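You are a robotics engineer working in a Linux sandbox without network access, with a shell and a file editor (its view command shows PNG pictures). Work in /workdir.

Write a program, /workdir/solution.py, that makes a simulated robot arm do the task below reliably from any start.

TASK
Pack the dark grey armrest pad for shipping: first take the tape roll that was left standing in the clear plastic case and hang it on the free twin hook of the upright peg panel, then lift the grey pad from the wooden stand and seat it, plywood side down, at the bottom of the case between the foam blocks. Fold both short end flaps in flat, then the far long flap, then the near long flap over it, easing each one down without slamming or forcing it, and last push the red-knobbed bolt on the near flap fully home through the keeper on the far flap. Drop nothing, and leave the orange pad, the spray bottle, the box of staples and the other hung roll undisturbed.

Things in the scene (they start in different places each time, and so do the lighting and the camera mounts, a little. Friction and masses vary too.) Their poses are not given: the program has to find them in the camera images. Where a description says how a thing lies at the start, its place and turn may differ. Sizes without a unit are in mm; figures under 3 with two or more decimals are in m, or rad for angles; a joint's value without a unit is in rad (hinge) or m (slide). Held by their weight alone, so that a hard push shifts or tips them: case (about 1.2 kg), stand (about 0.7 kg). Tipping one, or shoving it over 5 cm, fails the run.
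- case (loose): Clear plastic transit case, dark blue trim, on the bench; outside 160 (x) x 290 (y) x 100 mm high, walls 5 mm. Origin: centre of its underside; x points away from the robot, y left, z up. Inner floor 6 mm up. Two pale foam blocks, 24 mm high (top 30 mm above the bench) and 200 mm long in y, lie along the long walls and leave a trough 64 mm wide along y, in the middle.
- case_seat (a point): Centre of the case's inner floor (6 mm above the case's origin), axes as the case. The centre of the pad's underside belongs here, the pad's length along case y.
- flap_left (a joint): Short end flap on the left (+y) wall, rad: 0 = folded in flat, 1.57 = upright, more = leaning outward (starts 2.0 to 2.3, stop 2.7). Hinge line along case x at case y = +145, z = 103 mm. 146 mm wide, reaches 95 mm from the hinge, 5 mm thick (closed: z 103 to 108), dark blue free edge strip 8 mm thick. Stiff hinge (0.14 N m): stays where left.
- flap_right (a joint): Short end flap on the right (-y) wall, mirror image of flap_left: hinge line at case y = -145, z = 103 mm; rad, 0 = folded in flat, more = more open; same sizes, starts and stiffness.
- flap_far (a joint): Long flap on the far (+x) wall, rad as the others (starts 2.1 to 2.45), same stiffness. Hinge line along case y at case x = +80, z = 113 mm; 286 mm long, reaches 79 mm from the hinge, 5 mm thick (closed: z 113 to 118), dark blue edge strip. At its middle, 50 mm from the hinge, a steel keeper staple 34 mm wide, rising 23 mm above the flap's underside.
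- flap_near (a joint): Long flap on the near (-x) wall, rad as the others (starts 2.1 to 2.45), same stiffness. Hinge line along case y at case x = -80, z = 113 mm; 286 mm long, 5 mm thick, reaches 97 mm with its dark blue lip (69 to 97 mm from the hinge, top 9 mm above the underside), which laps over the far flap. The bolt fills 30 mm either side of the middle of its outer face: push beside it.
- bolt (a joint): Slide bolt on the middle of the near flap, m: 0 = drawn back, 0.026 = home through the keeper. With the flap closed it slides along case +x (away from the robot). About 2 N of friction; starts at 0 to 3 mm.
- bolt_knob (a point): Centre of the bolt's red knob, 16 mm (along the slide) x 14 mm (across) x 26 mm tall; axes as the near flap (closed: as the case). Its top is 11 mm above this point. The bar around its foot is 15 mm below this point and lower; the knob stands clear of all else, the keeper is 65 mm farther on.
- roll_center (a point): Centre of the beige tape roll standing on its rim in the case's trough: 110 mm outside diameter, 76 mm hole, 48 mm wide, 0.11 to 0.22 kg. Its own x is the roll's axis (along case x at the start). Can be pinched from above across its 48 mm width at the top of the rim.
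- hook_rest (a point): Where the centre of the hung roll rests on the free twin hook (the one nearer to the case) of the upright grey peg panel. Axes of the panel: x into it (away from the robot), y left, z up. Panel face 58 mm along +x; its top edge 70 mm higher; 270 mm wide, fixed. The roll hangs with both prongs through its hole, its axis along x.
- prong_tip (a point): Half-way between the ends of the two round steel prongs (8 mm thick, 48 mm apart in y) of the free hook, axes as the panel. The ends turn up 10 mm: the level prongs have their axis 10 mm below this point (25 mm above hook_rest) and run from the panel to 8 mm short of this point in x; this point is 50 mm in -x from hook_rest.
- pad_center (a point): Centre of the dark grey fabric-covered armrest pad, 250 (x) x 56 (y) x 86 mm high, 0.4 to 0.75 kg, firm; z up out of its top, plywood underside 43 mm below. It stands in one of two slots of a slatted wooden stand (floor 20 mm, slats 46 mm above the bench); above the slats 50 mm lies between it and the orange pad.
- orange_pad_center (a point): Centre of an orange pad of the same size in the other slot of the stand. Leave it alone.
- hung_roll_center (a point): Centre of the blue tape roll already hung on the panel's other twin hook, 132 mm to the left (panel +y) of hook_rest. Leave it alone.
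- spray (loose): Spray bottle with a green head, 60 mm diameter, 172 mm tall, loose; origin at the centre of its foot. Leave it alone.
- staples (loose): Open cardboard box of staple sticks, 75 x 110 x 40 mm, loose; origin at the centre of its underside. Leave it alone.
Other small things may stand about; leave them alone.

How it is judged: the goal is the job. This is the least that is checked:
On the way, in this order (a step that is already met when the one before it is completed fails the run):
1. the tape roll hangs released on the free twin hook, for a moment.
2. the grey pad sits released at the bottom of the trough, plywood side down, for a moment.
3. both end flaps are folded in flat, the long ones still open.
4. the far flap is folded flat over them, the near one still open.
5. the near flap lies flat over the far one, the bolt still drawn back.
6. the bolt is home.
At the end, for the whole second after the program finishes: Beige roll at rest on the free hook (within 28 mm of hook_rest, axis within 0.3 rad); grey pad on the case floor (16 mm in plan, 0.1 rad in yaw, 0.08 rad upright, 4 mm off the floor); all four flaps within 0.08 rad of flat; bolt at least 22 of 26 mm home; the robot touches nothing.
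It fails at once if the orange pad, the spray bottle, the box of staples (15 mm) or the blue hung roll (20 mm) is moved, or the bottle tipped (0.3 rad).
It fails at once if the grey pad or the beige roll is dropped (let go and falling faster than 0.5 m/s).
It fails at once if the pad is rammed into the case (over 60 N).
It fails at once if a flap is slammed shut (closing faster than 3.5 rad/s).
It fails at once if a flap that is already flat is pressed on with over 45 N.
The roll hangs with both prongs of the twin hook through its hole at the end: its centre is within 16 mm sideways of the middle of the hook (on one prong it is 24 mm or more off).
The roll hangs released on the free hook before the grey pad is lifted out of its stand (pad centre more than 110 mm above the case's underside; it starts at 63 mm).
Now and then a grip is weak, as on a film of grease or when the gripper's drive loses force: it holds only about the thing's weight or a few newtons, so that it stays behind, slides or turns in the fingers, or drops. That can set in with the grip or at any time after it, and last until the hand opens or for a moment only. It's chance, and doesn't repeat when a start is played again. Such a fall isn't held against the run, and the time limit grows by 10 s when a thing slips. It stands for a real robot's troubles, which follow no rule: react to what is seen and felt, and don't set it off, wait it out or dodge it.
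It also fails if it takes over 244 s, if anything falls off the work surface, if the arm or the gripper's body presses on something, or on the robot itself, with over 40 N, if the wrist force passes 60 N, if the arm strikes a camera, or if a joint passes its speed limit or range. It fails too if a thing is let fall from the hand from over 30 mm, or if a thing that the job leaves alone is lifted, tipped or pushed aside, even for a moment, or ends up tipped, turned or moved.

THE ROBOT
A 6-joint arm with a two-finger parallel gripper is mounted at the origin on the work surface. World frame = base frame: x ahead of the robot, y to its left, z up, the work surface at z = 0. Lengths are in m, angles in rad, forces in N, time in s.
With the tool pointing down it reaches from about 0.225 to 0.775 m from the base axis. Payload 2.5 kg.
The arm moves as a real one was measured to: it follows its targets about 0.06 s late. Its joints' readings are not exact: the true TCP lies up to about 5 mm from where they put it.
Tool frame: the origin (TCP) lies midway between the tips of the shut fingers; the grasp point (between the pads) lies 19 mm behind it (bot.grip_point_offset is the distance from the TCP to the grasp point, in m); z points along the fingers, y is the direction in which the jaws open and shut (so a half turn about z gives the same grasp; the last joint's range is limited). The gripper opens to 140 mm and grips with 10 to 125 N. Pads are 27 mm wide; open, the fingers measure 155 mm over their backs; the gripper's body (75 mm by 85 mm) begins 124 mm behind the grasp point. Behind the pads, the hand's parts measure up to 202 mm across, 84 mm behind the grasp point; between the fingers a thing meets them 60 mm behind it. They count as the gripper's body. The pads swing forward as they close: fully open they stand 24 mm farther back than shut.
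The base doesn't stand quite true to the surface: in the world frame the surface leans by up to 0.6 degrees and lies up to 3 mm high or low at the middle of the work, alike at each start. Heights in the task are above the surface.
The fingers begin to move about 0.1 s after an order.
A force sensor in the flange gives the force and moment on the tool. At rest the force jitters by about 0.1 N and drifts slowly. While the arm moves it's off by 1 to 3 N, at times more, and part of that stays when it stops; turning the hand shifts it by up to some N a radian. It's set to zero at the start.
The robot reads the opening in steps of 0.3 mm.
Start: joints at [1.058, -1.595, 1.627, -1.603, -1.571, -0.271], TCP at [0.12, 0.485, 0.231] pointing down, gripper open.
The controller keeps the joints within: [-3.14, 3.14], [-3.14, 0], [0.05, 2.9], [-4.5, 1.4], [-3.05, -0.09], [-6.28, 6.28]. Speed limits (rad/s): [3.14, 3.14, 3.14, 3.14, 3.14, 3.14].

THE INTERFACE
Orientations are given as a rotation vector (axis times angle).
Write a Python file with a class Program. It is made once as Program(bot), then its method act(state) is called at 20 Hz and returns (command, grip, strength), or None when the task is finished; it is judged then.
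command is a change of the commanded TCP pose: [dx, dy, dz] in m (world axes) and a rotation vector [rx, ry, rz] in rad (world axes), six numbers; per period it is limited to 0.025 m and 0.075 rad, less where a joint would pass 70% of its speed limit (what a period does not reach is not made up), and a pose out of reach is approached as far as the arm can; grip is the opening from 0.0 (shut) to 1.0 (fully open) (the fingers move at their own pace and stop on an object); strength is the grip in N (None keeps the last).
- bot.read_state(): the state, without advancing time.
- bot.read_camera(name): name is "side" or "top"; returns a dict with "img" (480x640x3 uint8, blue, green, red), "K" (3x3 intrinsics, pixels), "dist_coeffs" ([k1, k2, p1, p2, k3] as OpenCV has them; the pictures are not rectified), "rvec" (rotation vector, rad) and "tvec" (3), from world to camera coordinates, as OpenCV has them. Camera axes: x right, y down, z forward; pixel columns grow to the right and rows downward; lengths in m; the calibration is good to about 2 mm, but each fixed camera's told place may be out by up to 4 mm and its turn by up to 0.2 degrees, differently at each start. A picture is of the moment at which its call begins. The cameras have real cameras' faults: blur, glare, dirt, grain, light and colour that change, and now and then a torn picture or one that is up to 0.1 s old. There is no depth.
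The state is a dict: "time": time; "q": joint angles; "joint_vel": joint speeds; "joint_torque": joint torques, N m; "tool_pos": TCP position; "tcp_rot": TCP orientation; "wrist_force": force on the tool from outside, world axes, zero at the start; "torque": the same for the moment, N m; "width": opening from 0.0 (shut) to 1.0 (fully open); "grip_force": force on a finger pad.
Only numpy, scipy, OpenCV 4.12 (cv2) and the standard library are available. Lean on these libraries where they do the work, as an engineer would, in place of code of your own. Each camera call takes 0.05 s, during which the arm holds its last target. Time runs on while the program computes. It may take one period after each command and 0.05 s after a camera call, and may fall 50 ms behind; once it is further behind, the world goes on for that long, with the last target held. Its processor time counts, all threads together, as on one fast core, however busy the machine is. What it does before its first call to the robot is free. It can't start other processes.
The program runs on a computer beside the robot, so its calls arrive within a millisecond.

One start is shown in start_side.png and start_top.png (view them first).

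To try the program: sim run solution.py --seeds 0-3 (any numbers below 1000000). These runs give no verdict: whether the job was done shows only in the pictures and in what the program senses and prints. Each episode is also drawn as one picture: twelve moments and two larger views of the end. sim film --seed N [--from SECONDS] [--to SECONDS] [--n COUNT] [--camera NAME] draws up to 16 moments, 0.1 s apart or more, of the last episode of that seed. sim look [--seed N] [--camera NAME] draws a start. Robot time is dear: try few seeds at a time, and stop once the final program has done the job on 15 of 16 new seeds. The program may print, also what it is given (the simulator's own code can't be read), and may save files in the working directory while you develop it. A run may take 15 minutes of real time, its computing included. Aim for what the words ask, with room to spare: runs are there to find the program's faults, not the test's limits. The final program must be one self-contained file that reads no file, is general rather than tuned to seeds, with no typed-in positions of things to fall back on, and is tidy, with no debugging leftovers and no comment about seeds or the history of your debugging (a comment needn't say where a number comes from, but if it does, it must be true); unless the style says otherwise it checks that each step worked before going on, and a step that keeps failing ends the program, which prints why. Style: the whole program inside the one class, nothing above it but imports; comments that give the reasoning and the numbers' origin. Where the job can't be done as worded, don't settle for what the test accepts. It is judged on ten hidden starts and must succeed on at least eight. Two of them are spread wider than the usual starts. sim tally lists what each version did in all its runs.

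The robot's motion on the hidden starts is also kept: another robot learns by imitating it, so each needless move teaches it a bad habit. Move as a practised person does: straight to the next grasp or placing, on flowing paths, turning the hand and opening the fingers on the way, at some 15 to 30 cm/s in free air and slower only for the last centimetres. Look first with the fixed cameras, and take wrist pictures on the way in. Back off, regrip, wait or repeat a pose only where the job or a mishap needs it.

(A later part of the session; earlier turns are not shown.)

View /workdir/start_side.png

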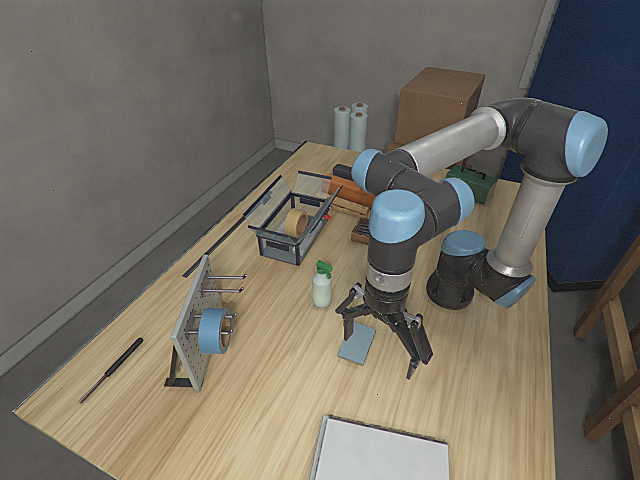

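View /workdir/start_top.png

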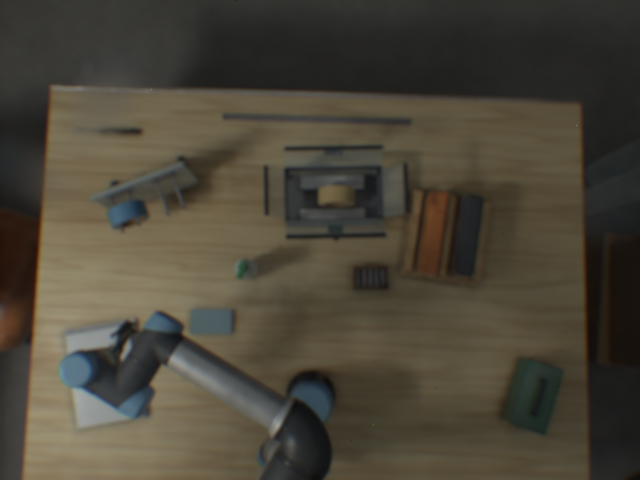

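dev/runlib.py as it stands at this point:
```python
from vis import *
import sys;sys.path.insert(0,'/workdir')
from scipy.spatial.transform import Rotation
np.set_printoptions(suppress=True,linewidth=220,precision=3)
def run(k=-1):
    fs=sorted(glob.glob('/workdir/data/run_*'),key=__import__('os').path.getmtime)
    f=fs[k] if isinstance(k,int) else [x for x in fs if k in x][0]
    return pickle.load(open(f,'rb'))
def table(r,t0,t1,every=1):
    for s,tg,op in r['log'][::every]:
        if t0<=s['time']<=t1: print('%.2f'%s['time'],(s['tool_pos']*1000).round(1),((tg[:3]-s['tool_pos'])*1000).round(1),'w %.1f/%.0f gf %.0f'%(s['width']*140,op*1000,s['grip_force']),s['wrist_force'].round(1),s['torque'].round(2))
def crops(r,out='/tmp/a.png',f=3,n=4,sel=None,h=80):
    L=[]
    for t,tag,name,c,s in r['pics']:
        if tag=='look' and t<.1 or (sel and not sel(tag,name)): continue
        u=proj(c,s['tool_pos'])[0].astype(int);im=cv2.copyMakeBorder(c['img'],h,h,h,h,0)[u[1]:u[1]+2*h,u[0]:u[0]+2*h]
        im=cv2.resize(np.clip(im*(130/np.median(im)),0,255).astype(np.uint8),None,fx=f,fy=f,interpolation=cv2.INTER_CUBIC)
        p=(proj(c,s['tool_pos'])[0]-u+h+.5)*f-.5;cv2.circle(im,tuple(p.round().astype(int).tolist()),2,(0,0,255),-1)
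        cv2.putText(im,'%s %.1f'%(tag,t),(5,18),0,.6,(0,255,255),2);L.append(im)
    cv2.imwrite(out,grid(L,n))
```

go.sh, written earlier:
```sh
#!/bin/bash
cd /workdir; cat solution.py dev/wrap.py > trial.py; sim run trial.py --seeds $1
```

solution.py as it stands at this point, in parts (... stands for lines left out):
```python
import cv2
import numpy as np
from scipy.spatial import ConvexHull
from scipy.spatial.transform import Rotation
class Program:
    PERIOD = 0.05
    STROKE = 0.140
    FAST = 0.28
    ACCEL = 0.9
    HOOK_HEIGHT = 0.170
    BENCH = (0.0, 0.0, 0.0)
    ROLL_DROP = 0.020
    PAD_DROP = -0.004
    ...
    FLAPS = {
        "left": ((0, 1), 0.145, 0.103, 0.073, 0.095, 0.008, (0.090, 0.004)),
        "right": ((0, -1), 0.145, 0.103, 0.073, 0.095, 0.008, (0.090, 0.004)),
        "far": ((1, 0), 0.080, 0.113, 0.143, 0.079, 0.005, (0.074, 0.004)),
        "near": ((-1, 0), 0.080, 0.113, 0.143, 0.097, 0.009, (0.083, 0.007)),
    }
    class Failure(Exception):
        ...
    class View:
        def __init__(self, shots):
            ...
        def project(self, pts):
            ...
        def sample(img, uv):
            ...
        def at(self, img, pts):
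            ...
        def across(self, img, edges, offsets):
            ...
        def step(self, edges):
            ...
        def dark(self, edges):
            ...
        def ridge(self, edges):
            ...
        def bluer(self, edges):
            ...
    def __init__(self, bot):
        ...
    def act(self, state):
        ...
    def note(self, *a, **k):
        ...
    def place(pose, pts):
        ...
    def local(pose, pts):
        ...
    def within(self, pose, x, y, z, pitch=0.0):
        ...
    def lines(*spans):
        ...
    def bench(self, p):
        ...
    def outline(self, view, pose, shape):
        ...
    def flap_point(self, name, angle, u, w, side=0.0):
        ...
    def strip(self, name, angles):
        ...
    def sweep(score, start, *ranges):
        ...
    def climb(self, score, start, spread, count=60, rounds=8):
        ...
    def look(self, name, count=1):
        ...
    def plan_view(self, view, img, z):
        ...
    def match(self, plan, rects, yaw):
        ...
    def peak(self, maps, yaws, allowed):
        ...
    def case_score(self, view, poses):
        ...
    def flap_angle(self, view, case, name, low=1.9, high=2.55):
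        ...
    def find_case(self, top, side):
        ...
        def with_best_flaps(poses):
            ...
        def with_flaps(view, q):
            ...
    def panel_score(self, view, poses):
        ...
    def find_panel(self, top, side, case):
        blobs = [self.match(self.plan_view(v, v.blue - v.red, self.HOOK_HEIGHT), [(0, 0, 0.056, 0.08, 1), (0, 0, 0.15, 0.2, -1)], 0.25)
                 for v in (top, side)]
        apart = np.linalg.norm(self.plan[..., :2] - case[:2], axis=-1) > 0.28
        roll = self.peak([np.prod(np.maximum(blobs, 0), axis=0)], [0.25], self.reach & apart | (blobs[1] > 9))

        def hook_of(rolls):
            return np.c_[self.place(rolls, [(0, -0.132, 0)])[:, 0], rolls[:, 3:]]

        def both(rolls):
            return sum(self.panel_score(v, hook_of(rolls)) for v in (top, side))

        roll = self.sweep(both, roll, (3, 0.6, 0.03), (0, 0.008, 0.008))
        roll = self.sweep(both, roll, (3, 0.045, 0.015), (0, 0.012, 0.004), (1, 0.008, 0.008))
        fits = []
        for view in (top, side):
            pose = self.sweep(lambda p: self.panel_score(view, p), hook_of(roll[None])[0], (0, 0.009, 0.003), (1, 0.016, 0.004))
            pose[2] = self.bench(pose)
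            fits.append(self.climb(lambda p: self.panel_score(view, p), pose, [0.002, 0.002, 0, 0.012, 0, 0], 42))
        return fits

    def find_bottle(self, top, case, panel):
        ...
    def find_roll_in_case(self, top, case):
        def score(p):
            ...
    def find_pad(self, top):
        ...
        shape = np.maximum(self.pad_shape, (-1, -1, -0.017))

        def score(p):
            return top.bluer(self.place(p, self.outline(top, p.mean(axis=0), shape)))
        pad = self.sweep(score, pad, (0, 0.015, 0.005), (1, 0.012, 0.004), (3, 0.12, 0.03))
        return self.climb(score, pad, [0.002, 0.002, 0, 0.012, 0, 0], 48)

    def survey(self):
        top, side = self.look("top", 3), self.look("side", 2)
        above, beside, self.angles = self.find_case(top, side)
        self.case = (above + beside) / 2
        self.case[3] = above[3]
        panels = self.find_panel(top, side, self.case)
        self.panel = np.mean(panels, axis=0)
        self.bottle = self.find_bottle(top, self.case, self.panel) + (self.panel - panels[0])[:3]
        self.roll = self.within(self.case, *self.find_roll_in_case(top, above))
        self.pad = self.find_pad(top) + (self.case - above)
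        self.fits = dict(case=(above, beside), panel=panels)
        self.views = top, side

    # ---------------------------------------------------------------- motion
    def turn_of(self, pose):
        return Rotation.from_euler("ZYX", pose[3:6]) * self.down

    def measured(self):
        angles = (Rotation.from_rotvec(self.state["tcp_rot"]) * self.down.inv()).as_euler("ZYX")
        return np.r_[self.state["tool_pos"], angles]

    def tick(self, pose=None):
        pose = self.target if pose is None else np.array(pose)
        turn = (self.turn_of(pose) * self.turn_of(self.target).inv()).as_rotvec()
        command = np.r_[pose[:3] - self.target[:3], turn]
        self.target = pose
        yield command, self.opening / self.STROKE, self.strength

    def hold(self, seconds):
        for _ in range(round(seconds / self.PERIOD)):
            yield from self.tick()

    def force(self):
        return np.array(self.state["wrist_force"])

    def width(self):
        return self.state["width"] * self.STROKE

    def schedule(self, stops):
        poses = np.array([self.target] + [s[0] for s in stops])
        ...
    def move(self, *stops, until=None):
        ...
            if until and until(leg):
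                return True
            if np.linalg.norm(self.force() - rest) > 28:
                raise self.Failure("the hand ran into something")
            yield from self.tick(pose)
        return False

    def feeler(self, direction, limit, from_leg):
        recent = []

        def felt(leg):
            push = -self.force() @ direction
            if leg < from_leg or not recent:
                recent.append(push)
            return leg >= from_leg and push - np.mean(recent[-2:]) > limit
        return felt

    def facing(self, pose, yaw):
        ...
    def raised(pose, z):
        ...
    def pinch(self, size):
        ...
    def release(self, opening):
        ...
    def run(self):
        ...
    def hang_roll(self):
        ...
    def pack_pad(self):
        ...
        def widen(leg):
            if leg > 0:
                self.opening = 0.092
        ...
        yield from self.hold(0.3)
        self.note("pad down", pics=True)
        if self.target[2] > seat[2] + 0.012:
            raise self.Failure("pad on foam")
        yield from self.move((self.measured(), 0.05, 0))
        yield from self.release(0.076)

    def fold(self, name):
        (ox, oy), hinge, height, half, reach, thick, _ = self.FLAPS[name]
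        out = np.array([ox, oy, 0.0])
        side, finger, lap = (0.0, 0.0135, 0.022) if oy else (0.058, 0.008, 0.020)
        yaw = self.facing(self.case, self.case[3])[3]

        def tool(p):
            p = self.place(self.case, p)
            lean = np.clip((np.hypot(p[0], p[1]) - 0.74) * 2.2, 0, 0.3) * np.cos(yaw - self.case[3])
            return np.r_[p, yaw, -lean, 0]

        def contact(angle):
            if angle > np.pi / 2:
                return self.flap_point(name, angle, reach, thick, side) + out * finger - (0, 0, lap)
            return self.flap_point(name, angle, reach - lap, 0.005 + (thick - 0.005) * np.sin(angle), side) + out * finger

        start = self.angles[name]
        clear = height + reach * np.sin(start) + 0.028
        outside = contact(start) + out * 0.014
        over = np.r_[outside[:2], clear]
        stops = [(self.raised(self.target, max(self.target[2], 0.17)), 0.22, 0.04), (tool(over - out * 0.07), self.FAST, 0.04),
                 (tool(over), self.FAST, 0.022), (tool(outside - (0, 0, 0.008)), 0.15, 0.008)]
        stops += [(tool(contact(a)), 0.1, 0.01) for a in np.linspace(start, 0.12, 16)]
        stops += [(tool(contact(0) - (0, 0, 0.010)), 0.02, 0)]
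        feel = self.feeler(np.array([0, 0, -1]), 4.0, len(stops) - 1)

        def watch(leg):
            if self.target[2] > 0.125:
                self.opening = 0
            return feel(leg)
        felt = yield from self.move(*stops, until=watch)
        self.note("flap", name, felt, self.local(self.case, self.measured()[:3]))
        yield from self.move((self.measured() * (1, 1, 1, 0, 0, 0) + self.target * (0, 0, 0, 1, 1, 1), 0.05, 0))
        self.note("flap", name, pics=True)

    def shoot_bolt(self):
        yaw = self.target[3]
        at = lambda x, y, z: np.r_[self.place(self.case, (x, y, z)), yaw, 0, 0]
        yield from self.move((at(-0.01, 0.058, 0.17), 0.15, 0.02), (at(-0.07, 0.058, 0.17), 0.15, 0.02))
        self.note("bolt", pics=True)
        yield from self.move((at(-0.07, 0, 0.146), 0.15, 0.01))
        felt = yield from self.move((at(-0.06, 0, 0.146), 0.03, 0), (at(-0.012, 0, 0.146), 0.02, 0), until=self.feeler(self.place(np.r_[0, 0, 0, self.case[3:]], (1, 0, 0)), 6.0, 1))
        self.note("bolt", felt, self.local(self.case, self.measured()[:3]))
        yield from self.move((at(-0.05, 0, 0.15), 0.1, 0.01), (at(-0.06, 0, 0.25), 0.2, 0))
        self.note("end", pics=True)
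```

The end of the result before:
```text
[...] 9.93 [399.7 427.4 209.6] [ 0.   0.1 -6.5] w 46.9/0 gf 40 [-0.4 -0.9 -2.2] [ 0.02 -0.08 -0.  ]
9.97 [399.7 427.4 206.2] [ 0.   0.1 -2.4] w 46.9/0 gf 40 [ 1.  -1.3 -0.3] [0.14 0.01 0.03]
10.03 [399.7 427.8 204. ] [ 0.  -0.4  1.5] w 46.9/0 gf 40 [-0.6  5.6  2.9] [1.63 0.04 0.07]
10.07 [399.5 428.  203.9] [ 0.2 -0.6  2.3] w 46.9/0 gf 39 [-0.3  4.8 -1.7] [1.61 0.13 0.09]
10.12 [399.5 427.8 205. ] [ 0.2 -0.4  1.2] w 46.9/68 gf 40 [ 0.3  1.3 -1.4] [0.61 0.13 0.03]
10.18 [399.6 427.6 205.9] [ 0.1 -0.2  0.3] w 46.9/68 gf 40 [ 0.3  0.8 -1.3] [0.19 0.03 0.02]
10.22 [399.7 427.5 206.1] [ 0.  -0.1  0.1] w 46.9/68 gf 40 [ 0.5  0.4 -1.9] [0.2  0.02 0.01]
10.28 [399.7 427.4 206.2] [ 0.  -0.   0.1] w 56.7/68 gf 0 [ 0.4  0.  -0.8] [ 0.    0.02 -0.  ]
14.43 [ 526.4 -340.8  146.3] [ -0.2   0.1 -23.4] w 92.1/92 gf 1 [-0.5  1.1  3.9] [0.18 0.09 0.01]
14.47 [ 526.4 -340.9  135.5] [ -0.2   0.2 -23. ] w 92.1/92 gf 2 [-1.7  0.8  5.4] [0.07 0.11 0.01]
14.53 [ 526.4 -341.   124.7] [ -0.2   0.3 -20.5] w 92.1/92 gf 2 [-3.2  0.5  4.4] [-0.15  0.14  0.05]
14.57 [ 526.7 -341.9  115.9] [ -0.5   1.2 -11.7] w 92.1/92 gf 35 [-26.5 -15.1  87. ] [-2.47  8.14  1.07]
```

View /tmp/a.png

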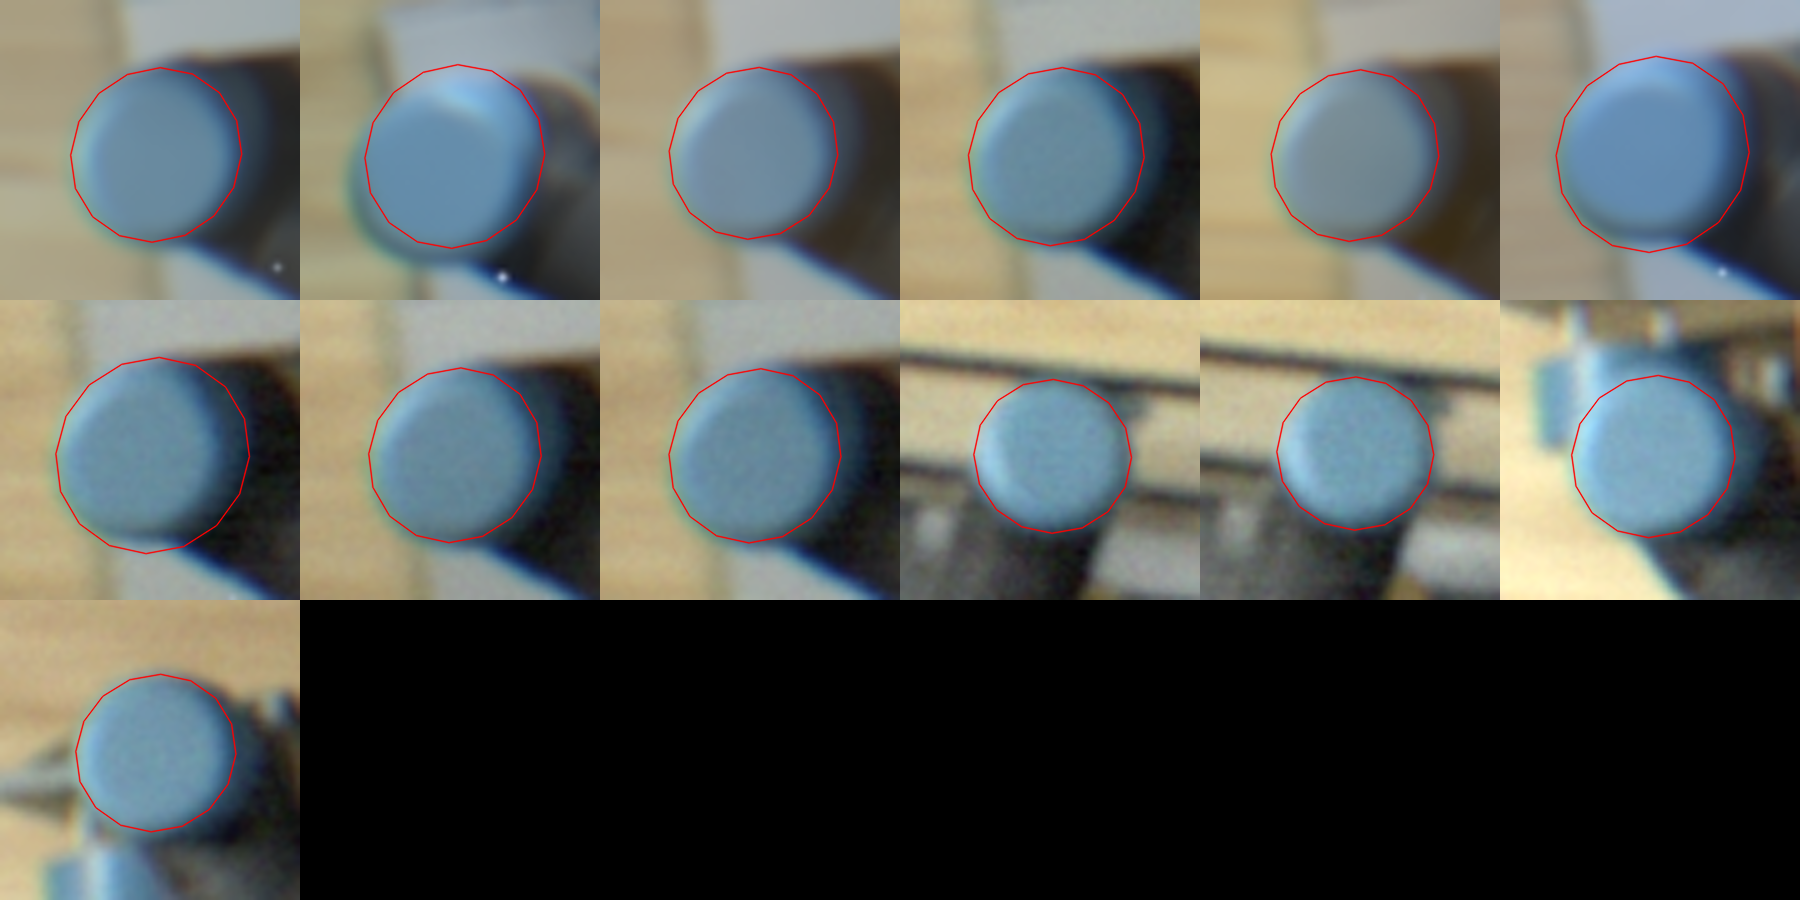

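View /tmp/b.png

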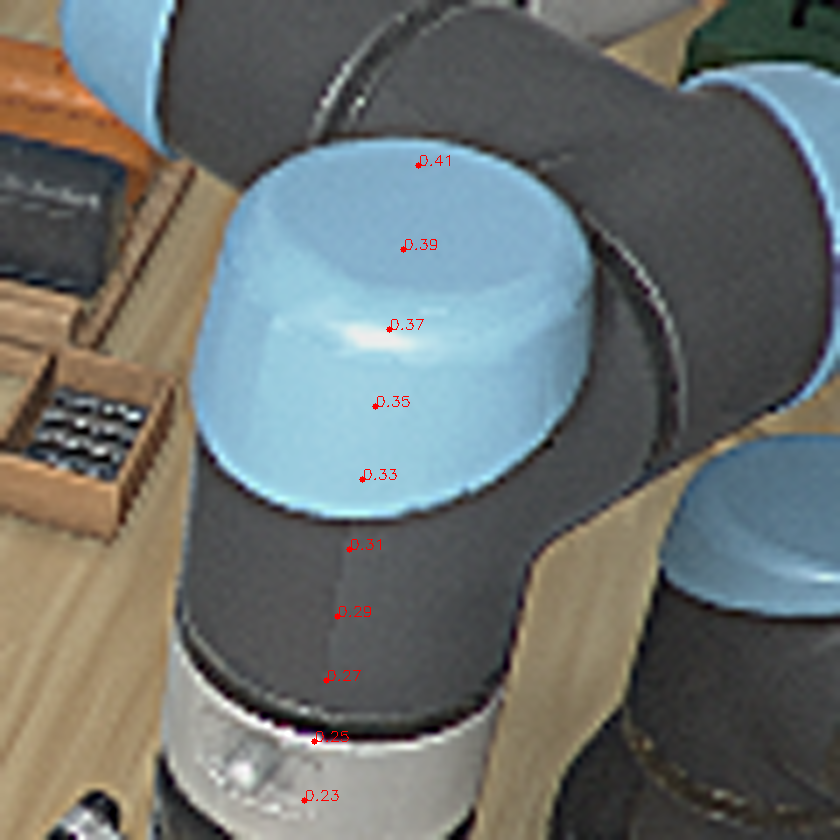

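```bash
cd /workdir/dev; cat > t8.py <<'E'
from runlib import *
from solution import Program
p=Program(None)
r=run();A=[]
for t,tag,n,c,s in r['pics']:
    if n=='side' and tag!='look':
        v=Program.View([c]);p.state=s;m=p.measured();m[2]-=.02
        sc=lambda q:v.step(p.place(q,p.outline(v,q.mean(0),p.roll_shape)))
        m0=m.copy()
        if tag=='released': m[2]=.17
        if tag in('at roll','pinched'): m[2]=.061
        q=p.sweep(sc,m,(0,.012,.002),(1,.024,.002));q=p.climb(sc,q,[.001,.002,0,0,0,0])
        ref=r['fits']['case'][1] if t<6 else r['fits']['panel'][1]
        print(tag,'roll-hand',p.local(m,q[:3])*1000,'roll in side-ref',p.local(ref,q[:3])*1000)
        A.append(draw(v,[(p.place(q,p.outline(v,q,p.roll_shape)),(0,0,255))],(*(v.project(q[:3])-40).astype(int),80,80),6))
cv2.imwrite('/tmp/a.png',grid(A,4))
print(p.local(r['case'],r['roll'][:3]))
E
python3 t8.py
```

View /tmp/a.png

```text
at roll roll-hand [ 2.186 -6.401  0.003] roll in side-ref [ 3.441 21.316 61.   ]
pinched roll-hand [ 8.307 -8.174 -0.006] roll in side-ref [ 9.37  19.484 61.   ]
before hook roll-hand [ 1.867 -4.942 -0.001] roll in side-ref [-88.841  -5.826 201.415]
released roll-hand [2.749 2.814 0.002] roll in side-ref [ -0.602   1.574 170.   ]
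[0.001 0.032 0.061]
```

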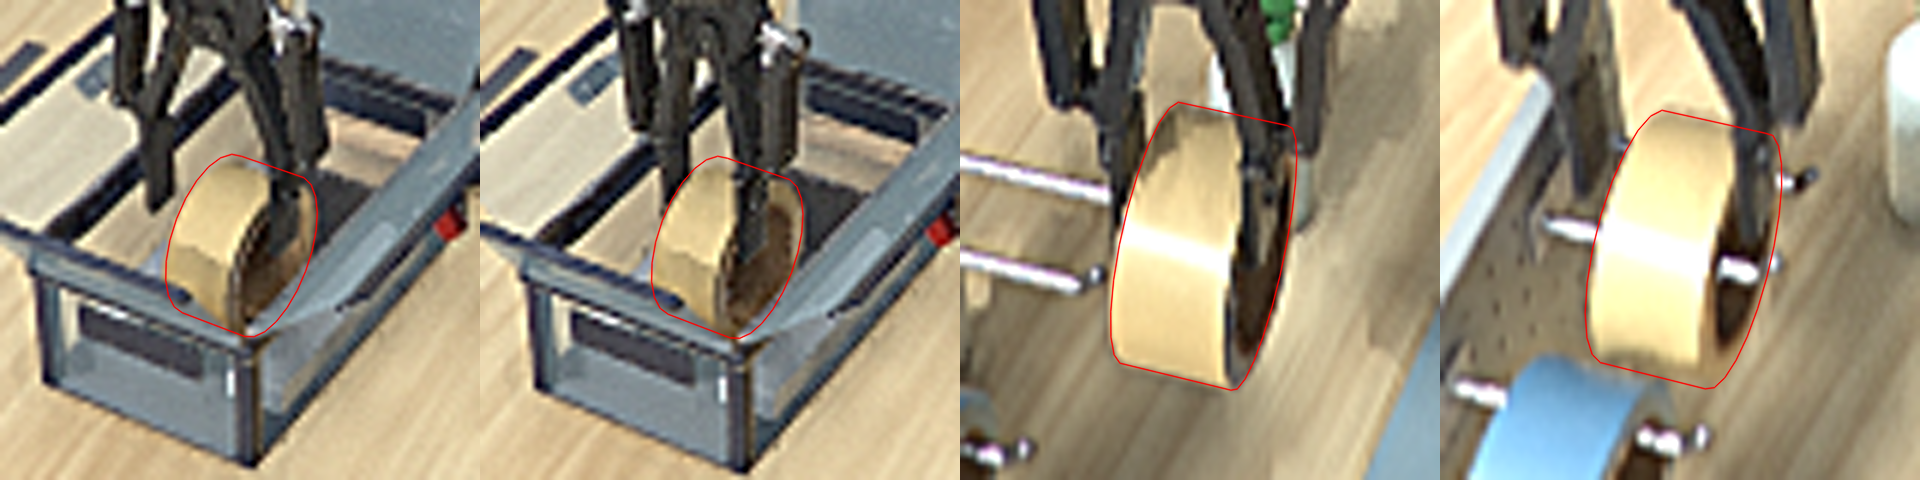

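```bash
cd /workdir/dev; cat > t9.py <<'E'
from runlib import *
from solution import Program
p=Program(None)
r=run();A=[]
case=r['fits']['case'][1]
for t,tag,n,c,s in r['pics']:
    if n=='side' and t<6:
        v=Program.View([c]);m=p.within(case,0.001,.032,.061)
        sc=lambda q:v.step(p.place(q,p.outline(v,q.mean(0),p.roll_shape)))
        q=p.sweep(sc,m,(0,.012,.002),(1,.024,.002));q=p.climb(sc,q,[.001,.002,0,0,0,0]);print(t,p.local(case,q[:3]))
        A.append(draw(v,[(p.place(m,p.outline(v,m,p.roll_shape)),(0,0,255))],(*(v.project(m[:3])-40).astype(int),80,80),6))
cv2.imwrite('/tmp/a.png',grid(A,4))
for i in range(24):
    d=load(i);p.bot=None
    tops=[Program.View([c]) for c in d['top']];side=Program.View(d['side'])
    a,b,_=p.find_case(Program.View(d['top']),side)
    print(i,[round(p.find_roll_in_case(v,a)[1]*1000,1) for v in tops])
E
python3 t9.py
```

View /tmp/a.png

```text
0.0 [0.004 0.022 0.061]
0.0 [0.004 0.022 0.061]
4.075 [0.004 0.021 0.061]
5.325 [0.009 0.02  0.061]
0 [np.float64(56.0), np.float64(56.3), np.float64(56.1)]
1 [np.float64(-12.5), np.float64(-12.2), np.float64(-12.5)]
2 [np.float64(2.4), np.float64(2.3), np.float64(2.9)]
3 [np.float64(33.2), np.float64(30.9), np.float64(31.6)]
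4 [np.float64(28.8), np.float64(28.8), np.float64(28.8)]
5 [np.float64(-45.1), np.float64(-45.2), np.float64(-45.2)]
6 [np.float64(18.0), np.float64(18.0), np.float64(20.3)]
7 [np.float64(49.0), np.float64(48.7), np.float64(48.8)]
8 [np.float64(-1.2), np.float64(-1.3), np.float64(-1.5)]
9 [np.float64(-21.3), np.float64(-21.6), np.float64(-21.9)]
10 [np.float64(-28.1), np.float64(-28.0), np.float64(-28.0)]
11 [np.float64(56.4), np.float64(56.2), np.float64(56.0)]
12 [np.float64(-26.4), np.float64(-26.3), np.float64(-27.0)]
13 [np.float64(59.0), np.float64(58.7), np.float64(58.3)]
14 [np.float64(10.9), np.float64(10.3), np.float64(10.6)]
15 [np.float64(-39.0), np.float64(-38.6), np.float64(-38.8)]
16 [np.float64(-55.3), np.float64(-53.9), np.float64(-53.7)]
17 [np.float64(-9.8), np.float64(-9.6), np.float64(-9.6)]
18 [np.float64(12.5), np.float64(12.5), np.float64(12.6)]
19 [np.float64(34.6), np.float64(34.4), np.float64(34.4)]
20 [np.float64(-47.7), np.float64(-47.2), np.float64(-48.5)]
21 [np.float64(62.1), np.float64(62.0), np.float64(62.0)]
22 [np.float64(57.2), np.float64(57.1), np.float64(57.3)]
23 [np.float64(47.1), np.float64(47.2), np.float64(47.2)]
```

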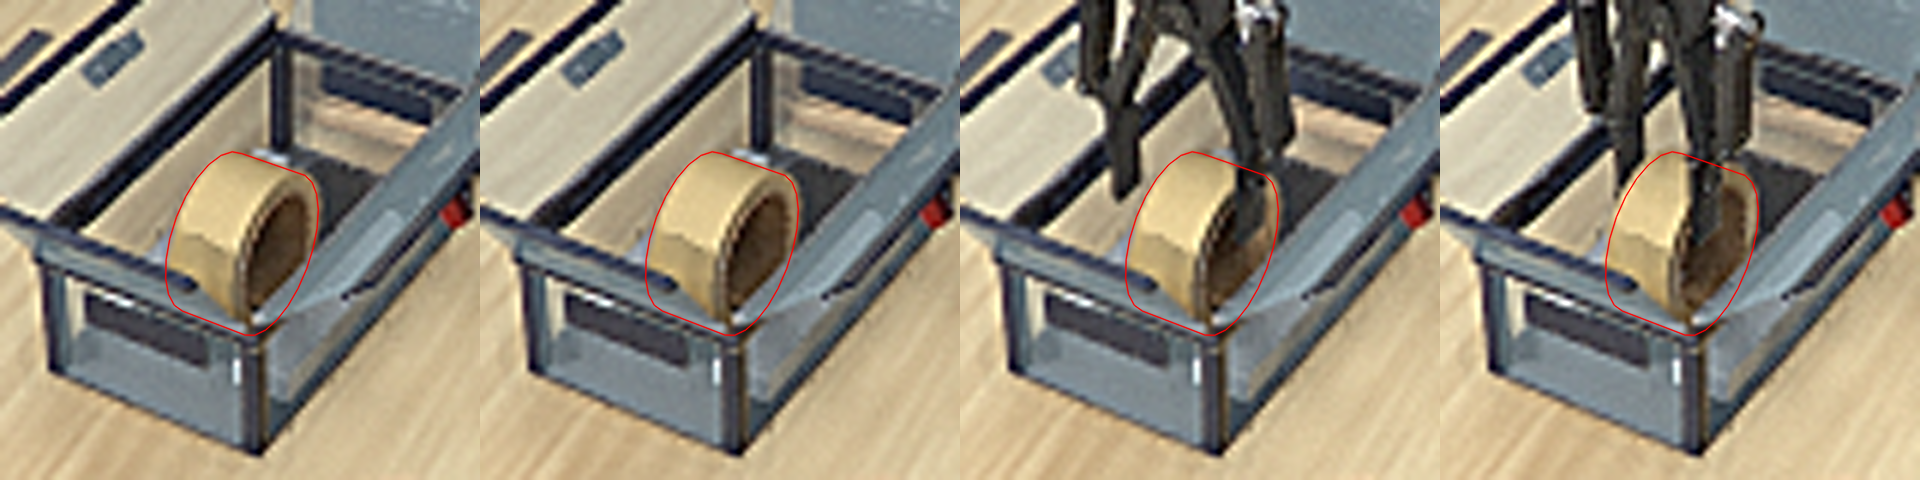

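```bash
cd /workdir; python3 - <<'E'
s=open('solution.py').read()
a=s.index("    def survey(self):"); b=s.index("    # ---------------------------------------------------------------- motion")
s=s[:a]+'''    def survey(self):
        top, side = self.look("top", 3), self.look("side", 2)
        self.case_top, self.case_side, self.angles = self.find_case(top, side)
        self.panel_top, self.panel_side = self.find_panel(top, side, self.case_top)
        self.error = (self.case_top - self.case_side) * (0.4, 0.4, 0, 0, 0, 0)
        self.case = self.case_top - self.error
        self.panel = (self.panel_top + self.panel_side) / 2
        self.bottle = self.local(self.panel_top, self.find_bottle(top, self.case, self.panel))
        self.roll = self.within(self.case_top, *self.find_roll_in_case(top, self.case_top))
        self.pad = self.find_pad(top)
        self.fits = dict(case=(self.case_top, self.case_side), panel=(self.panel_top, self.panel_side))
        self.views = top, side

    def sight_wrist(self):
        top = self.look("top")
        cap = self.within(self.measured(), 0, 0, 0.385)
        turn = self.lines((0, 2 * np.pi, 16))
        rim = 0.038 * np.c_[np.cos(turn), np.sin(turn), 0 * turn]

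        def score(p):
            return top.bluer(self.place(p, rim))
        seen = self.sweep(score, cap + self.error, (0, 0.012, 0.003), (1, 0.012, 0.003))
        seen = self.climb(score, seen, [0.002, 0.002, 0, 0, 0, 0], 36, 6)
        self.note("cap", (seen - cap)[:2] * 1000, "prior", self.error[:2] * 1000, score(seen[None]))
        self.error = self.error + 0.8 * (seen - cap - self.error)

    def sight_roll(self, view, guess):
        def score(p):
            return view.step(self.place(p, self.outline(view, p.mean(axis=0), self.roll_shape)))
        pose = self.sweep(score, guess, (0, 0.018, 0.003), (1, 0.033, 0.003))
        pose = self.climb(score, pose, [0.0015, 0.002, 0, 0, 0, 0], 36, 6)
        self.note("roll seen", self.local(guess, pose[:3]) * 1000, score(pose[None]))
        return pose

'''+s[b:]
a=s.index("    def feeler(self"); b=s.index("    def fold(self")
s=s[:a]+'''    def side_force(self):
        tx, ty, _ = self.state["torque"]
        return np.array([-ty, tx, 0]) / 0.24

    def feeler(self, direction, limit, from_leg):
        before = []

        def felt(leg):
            push = -self.force() @ direction
            if leg < from_leg or not before:
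                before.append(push)
            return leg >= from_leg and push - np.mean(before[-6:]) > limit
        return felt

    def stop(self):
        yield from self.tick(np.r_[self.state["tool_pos"], self.target[3:]])

    def facing(self, pose, yaw):
        return np.r_[pose[:3], self.target[3] + (yaw - self.target[3] + np.pi / 2) % np.pi - np.pi / 2, pose[4:]]

    @staticmethod
    def raised(pose, z):
        return np.r_[pose[:2], z, pose[3:]]

    @staticmethod
    def axes(pose):
        return Rotation.from_euler("ZYX", pose[3:6]).as_matrix().T

    def pinch(self, size):
        jaw = self.axes(self.target)[0]
        self.opening = size + 0.022
        yield from self.hold(0.2)
        rest, shift = self.side_force(), None
        for _ in range(40):
            self.opening = max(self.opening - 0.0025, 0)
            push = (self.side_force() - rest) @ jaw
            if shift is None and abs(push) > 0.35:
                shift = np.sign(push) * max(self.width() + 0.001 - size, 0) / 2
                self.note("touch", shift * 1000)
            step = np.clip(shift or 0, -0.002, 0.002)
            shift = shift and shift - step
            yield from self.tick(self.target + np.r_[step * jaw, 0, 0, 0])
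            if self.width() < size + 0.002 and not shift:
                break
        self.opening = 0
        yield from self.hold(0.1)
        return abs(self.width() - size) < 0.005

    def release(self, opening):
        self.opening = opening
        for _ in range(20):
            yield from self.tick()
            if self.width() > opening - 0.008:
                break

    # ---------------------------------------------------------------- the job
    def run(self):
        self.target = self.measured()
        self.survey()
        self.note("survey")
        yield from self.hang_roll()
        yield from self.pack_pad()
        for name in ("right", "left", "far", "near"):
            yield from self.fold(name)
        yield from self.shoot_bolt()

    def hang_roll(self):
        grip = self.roll - self.error + (0, 0, self.ROLL_DROP, 0, 0, 0)
        self.opening = 0.085
        yield from self.move((self.raised(self.target * 0.7 + grip * 0.3, 0.27), self.FAST, 0.1), (self.raised(grip, 0.25), self.FAST, 0.09),
                             (grip + (0, 0, 0.03, 0, 0, 0), 0.22, 0), (grip, 0.1, 0))
        held = yield from self.pinch(0.047)
        self.sight_wrist()
        self.note("pinched", held, pics=True)
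        carry = self.local(self.target, (self.roll - self.error)[:3])
        self.note("carry", carry * 1000)
        self.error[:3] += 0.6 * carry[0] * self.axes(self.target)[0]
        carry[0] = 0
        self.case = self.case_top - self.error
        self.panel[:2] = (self.panel_top - self.error)[:2]
        h = self.HOOK_HEIGHT

        def tool(x, z, y=0.0):
            return self.within(self.within(self.panel, x, y, h + z), *-carry)
        before = tool(-0.09, 0.03)
        yield from self.move((self.raised(self.target, 0.30), self.FAST, 0.09), (self.raised(before, 0.30), self.FAST, 0.06), (before, 0.15, 0))
        yield from self.hold(0.05)
        guess = self.within(self.panel_side, *self.local(self.panel, self.place(self.measured(), carry)))
        seen = self.sight_roll(self.look("side"), guess)
        carry += 0.8 * self.local(guess, seen[:3])
        self.note("before hook", pics=True)
        rest = self.side_force()
        felt = yield from self.move((tool(-0.082, 0.03), 0.09, 0.005), (tool(-0.003, 0.028), 0.09, 0.01), (tool(-0.003, 0.010), 0.06, 0),
                                    (tool(-0.003, -0.012), 0.015, 0), until=self.feeler(np.array([0, 0, -1]), 3.0, 3))
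        self.note("on hook", felt, self.local(self.panel, self.place(self.measured(), carry)), self.side_force() - rest)
        yield from self.stop()
        yield from self.release(0.068)
        self.sight_roll(self.look("side"), self.within(self.panel_side, -0.003, 0, h))
        self.note("released", pics=True)

    def pack_pad(self):
        grip = self.facing(self.pad - self.error + (0, 0, self.PAD_DROP, 0, 0, 0), self.pad[3] + np.pi / 2)
        self.strength = 70
        lead = [(self.raised(self.target, 0.29), 0.2, 0.04)]
        edge = self.flap_point("right", self.angles["right"], 0.095, 0.008, np.linspace(-0.073, 0.073, 15))
        if np.any(np.all(abs(self.local(grip, self.place(self.case, edge))[:, :2]) < (0.095, 0.05), axis=1)):
            yield from self.fold("right", 1.68, lead)
            lead = [(self.raised(self.target + (0, -0.01, 0, 0, 0, 0), 0.23), 0.15, 0.02)]
        self.note("to pad")

        def widen(leg):
            if leg > 0:
                self.opening = 0.088
        yield from self.move(*lead, (self.raised(grip, 0.24), self.FAST, 0.08),
                             (grip + (0, 0, 0.04, 0, 0, 0), 0.2, 0), (grip, 0.1, 0), until=widen)
        held = yield from self.pinch(0.055)
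        self.sight_wrist()
        carry = self.local(self.target, (self.pad - self.error)[:3])
        self.note("pinched", held, "carry", carry * 1000, pics=True)
        carry[0] = 0
        seat = self.within(self.facing(self.within(self.case, 0, 0, 0.049), self.case[3]), *-carry)
        up = lambda z: seat + (0, 0, z, 0, 0, 0)
        yield from self.move((self.raised(self.target, 0.275), self.FAST, 0.07), (self.raised(seat, 0.275), self.FAST, 0.04), (up(0.13), 0.2, 0))
        self.note("over case", pics=True)
        felt = yield from self.move((up(0.040), 0.15, 0), (up(0.032), 0.05, 0), (up(-0.012), 0.02, 0), until=self.feeler(np.array([0, 0, -1]), 4.0, 2))
        self.note("pad down", felt, self.local(seat, self.measured()[:3]))
        yield from self.stop()
        self.note("pad down", pics=True)
        if self.target[2] > seat[2] + 0.012:
            raise self.Failure("pad on foam")
        yield from self.release(0.076)

'''+s[b:]
s=s.replace("def fold(self, name):","def fold(self, name, end=0.0, lead=None):")
s=s.replace("""        stops = [(self.raised(self.target, max(self.target[2], 0.17)), 0.22, 0.04), (tool""","""        stops = (lead or [(self.raised(self.target, max(self.target[2], 0.17)), 0.22, 0.04)]) + [(tool""")
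s=s.replace("""        stops += [(tool(contact(a)), 0.1, 0.01) for a in np.linspace(start, 0.12, 16)]
        stops += [(tool(contact(0) - (0, 0, 0.010)), 0.02, 0)]
        feel = self.feeler(np.array([0, 0, -1]), 4.0, len(stops) - 1)
""","""        stops += [(tool(contact(a)), 0.1, 0.01) for a in np.linspace(start, max(end, 0.14), 16)]
        if not end:
            stops += [(tool(contact(0) - (0, 0, 0.010)), 0.015, 0)]
        feel = self.feeler(np.array([0, 0, -1]), 4.0, len(stops) - (not end))
        self.angles[name] = end
""")
s=s.replace("if self.target[2] > 0.125:","if leg > 0:")
s=s.replace("        yield from self.move((self.measured() * (1, 1, 1, 0, 0, 0) + self.target * (0, 0, 0, 1, 1, 1), 0.05, 0))\n","        if not end:\n            yield from self.stop()\n")
s=s.replace("""        self.note("bolt", felt, self.local(self.case, self.measured()[:3]))
""","""        self.note("bolt", felt, self.local(self.case, self.measured()[:3]))
        yield from self.stop()
""")
s=s.replace("roll = self.sweep(both, roll, (3, 0.6, 0.03), (0, 0.008, 0.008))","roll = self.sweep(both, roll, (3, 0.6, 0.04), (0, 0.008, 0.008))").replace("(3, 0.045, 0.015), (0, 0.012, 0.004), (1, 0.008, 0.008))","(3, 0.1, 0.02), (0, 0.012, 0.004), (1, 0.008, 0.008))")
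open('solution.py','w').write(s)
E
time dev/go.sh 2-3
```

```text
seed 2: ran (17.52 s, 0.15 s of it while the program computed)
  peaks (forces smoothed over 0.04 s; joint_speed as a share of its limit): {'wrist_N': 65.61, 'joint_speed': 0.42}
  printed:
    0.00 survey | w 140.0 gf 0 F [0. 0. 0.]
    082439_360 case [ 0.5676 -0.0926  0.     -0.1011] panel [0.4028 0.4279 0.     0.1461] pad [ 0.526  -0.3453  0.063   0.0481] roll [ 0.5719 -0.0642  0.061  -0.1011] [2.1891 2.2384 2.2297 2.4233]
    4.55 touch -6.5920000000000005 | w 59.2 gf 0 F [ 0.2 -0.2  1.6]
    4.90 cap [ -0.6258 -14.9953] prior [-0.1746 -3.6716] [-6.4178] | w 46.9 gf 39 F [1.9 0.3 1.8]
    4.90 pinched True | w 46.9 gf 39 F [1.9 0.3 1.8]
    4.90 carry [  6.0367   9.0491 -20.    ] | w 46.9 gf 39 F [1.9 0.3 1.8]
    8.35 roll seen [ 2.2812 -1.1121  0.    ] [93.4345] | w 46.9 gf 39 F [ 0.5  0.4 -2.2]
    8.35 before hook | w 46.9 gf 39 F [ 0.5  0.4 -2.2]
    9.80 on hook True [-0.003  -0.      0.1799] [-1.1211 -1.9075  0.    ] | w 46.9 gf 49 F [-1.7 -2.2 14.2]
    10.05 roll seen [0.5225 0.9184 0.    ] [75.8297] | w 67.1 gf 0 F [ 0.1 -0.1 -0. ]
    10.05 released | w 67.1 gf 0 F [ 0.1 -0.1 -0. ]
    14.80 flap right False [ 0.0002 -0.1794  0.1747] | w -0.0 gf 2 F [-1.4 -3.8  2. ]
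    14.80 flap right | w -0.0 gf 2 F [-1.4 -3.8  2. ]
    14.80 to pad | w -0.0 gf 2 F [-1.4 -3.8  2. ]
    Stopped: the hand ran into something
seed 3: ran (14.02 s, 0.16 s of it while the program computed)
  peaks (forces smoothed over 0.04 s; joint_speed as a share of its limit): {'wrist_N': 62.26, 'joint_speed': 0.28}
  printed:
    0.00 survey | w 140.0 gf 0 F [0. 0. 0.]
    082439_460 case [0.6122 0.0119 0.     0.0844] panel [0.5138 0.3862 0.     0.2664] pad [ 0.4103 -0.4719  0.063  -0.3443] roll [0.6118 0.0131 0.061  0.0844] [2.0858 2.0945 2.4156 2.4396]
    4.81 cap [-11.2818 -32.8727] prior [-0.4142 -1.2647] [-6.8764] | w 46.9 gf 40 F [-1.9  0.1  2.9]
    4.81 pinched True | w 46.9 gf 40 F [-1.9  0.1  2.9]
    4.81 carry [ 10.7941  24.4638 -20.    ] | w 46.9 gf 40 F [-1.9  0.1  2.9]
    7.71 roll seen [ 4.5357  1.1907 -0.    ] [93.6008] | w 46.6 gf 40 F [-0.5  0.2 -2.6]
    7.71 before hook | w 46.6 gf 40 F [-0.5  0.2 -2.6]
    9.21 on hook True [-0.0031  0.0004  0.1785] [-1.9591  5.1209  0.    ] | w 46.6 gf 40 F [-2.6  3.   1.8]
    9.46 roll seen [ 5.4139 -4.2862 -0.    ] [75.5219] | w 67.1 gf 0 F [-1.4 -0.2 -0.6]
    9.46 released | w 67.1 gf 0 F [-1.4 -0.2 -0.6]
    9.46 to pad | w 67.1 gf 0 F [-1.4 -0.2 -0.6]
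    Stopped: the hand ran into something
seed 2 drawn, picture: /workdir/pics/film_27_2.png
seed 3 drawn, picture: /workdir/pics/film_27_3.png
2 run

real	1m6.995s
user	0m0.092s
sys	0m0.026s
```

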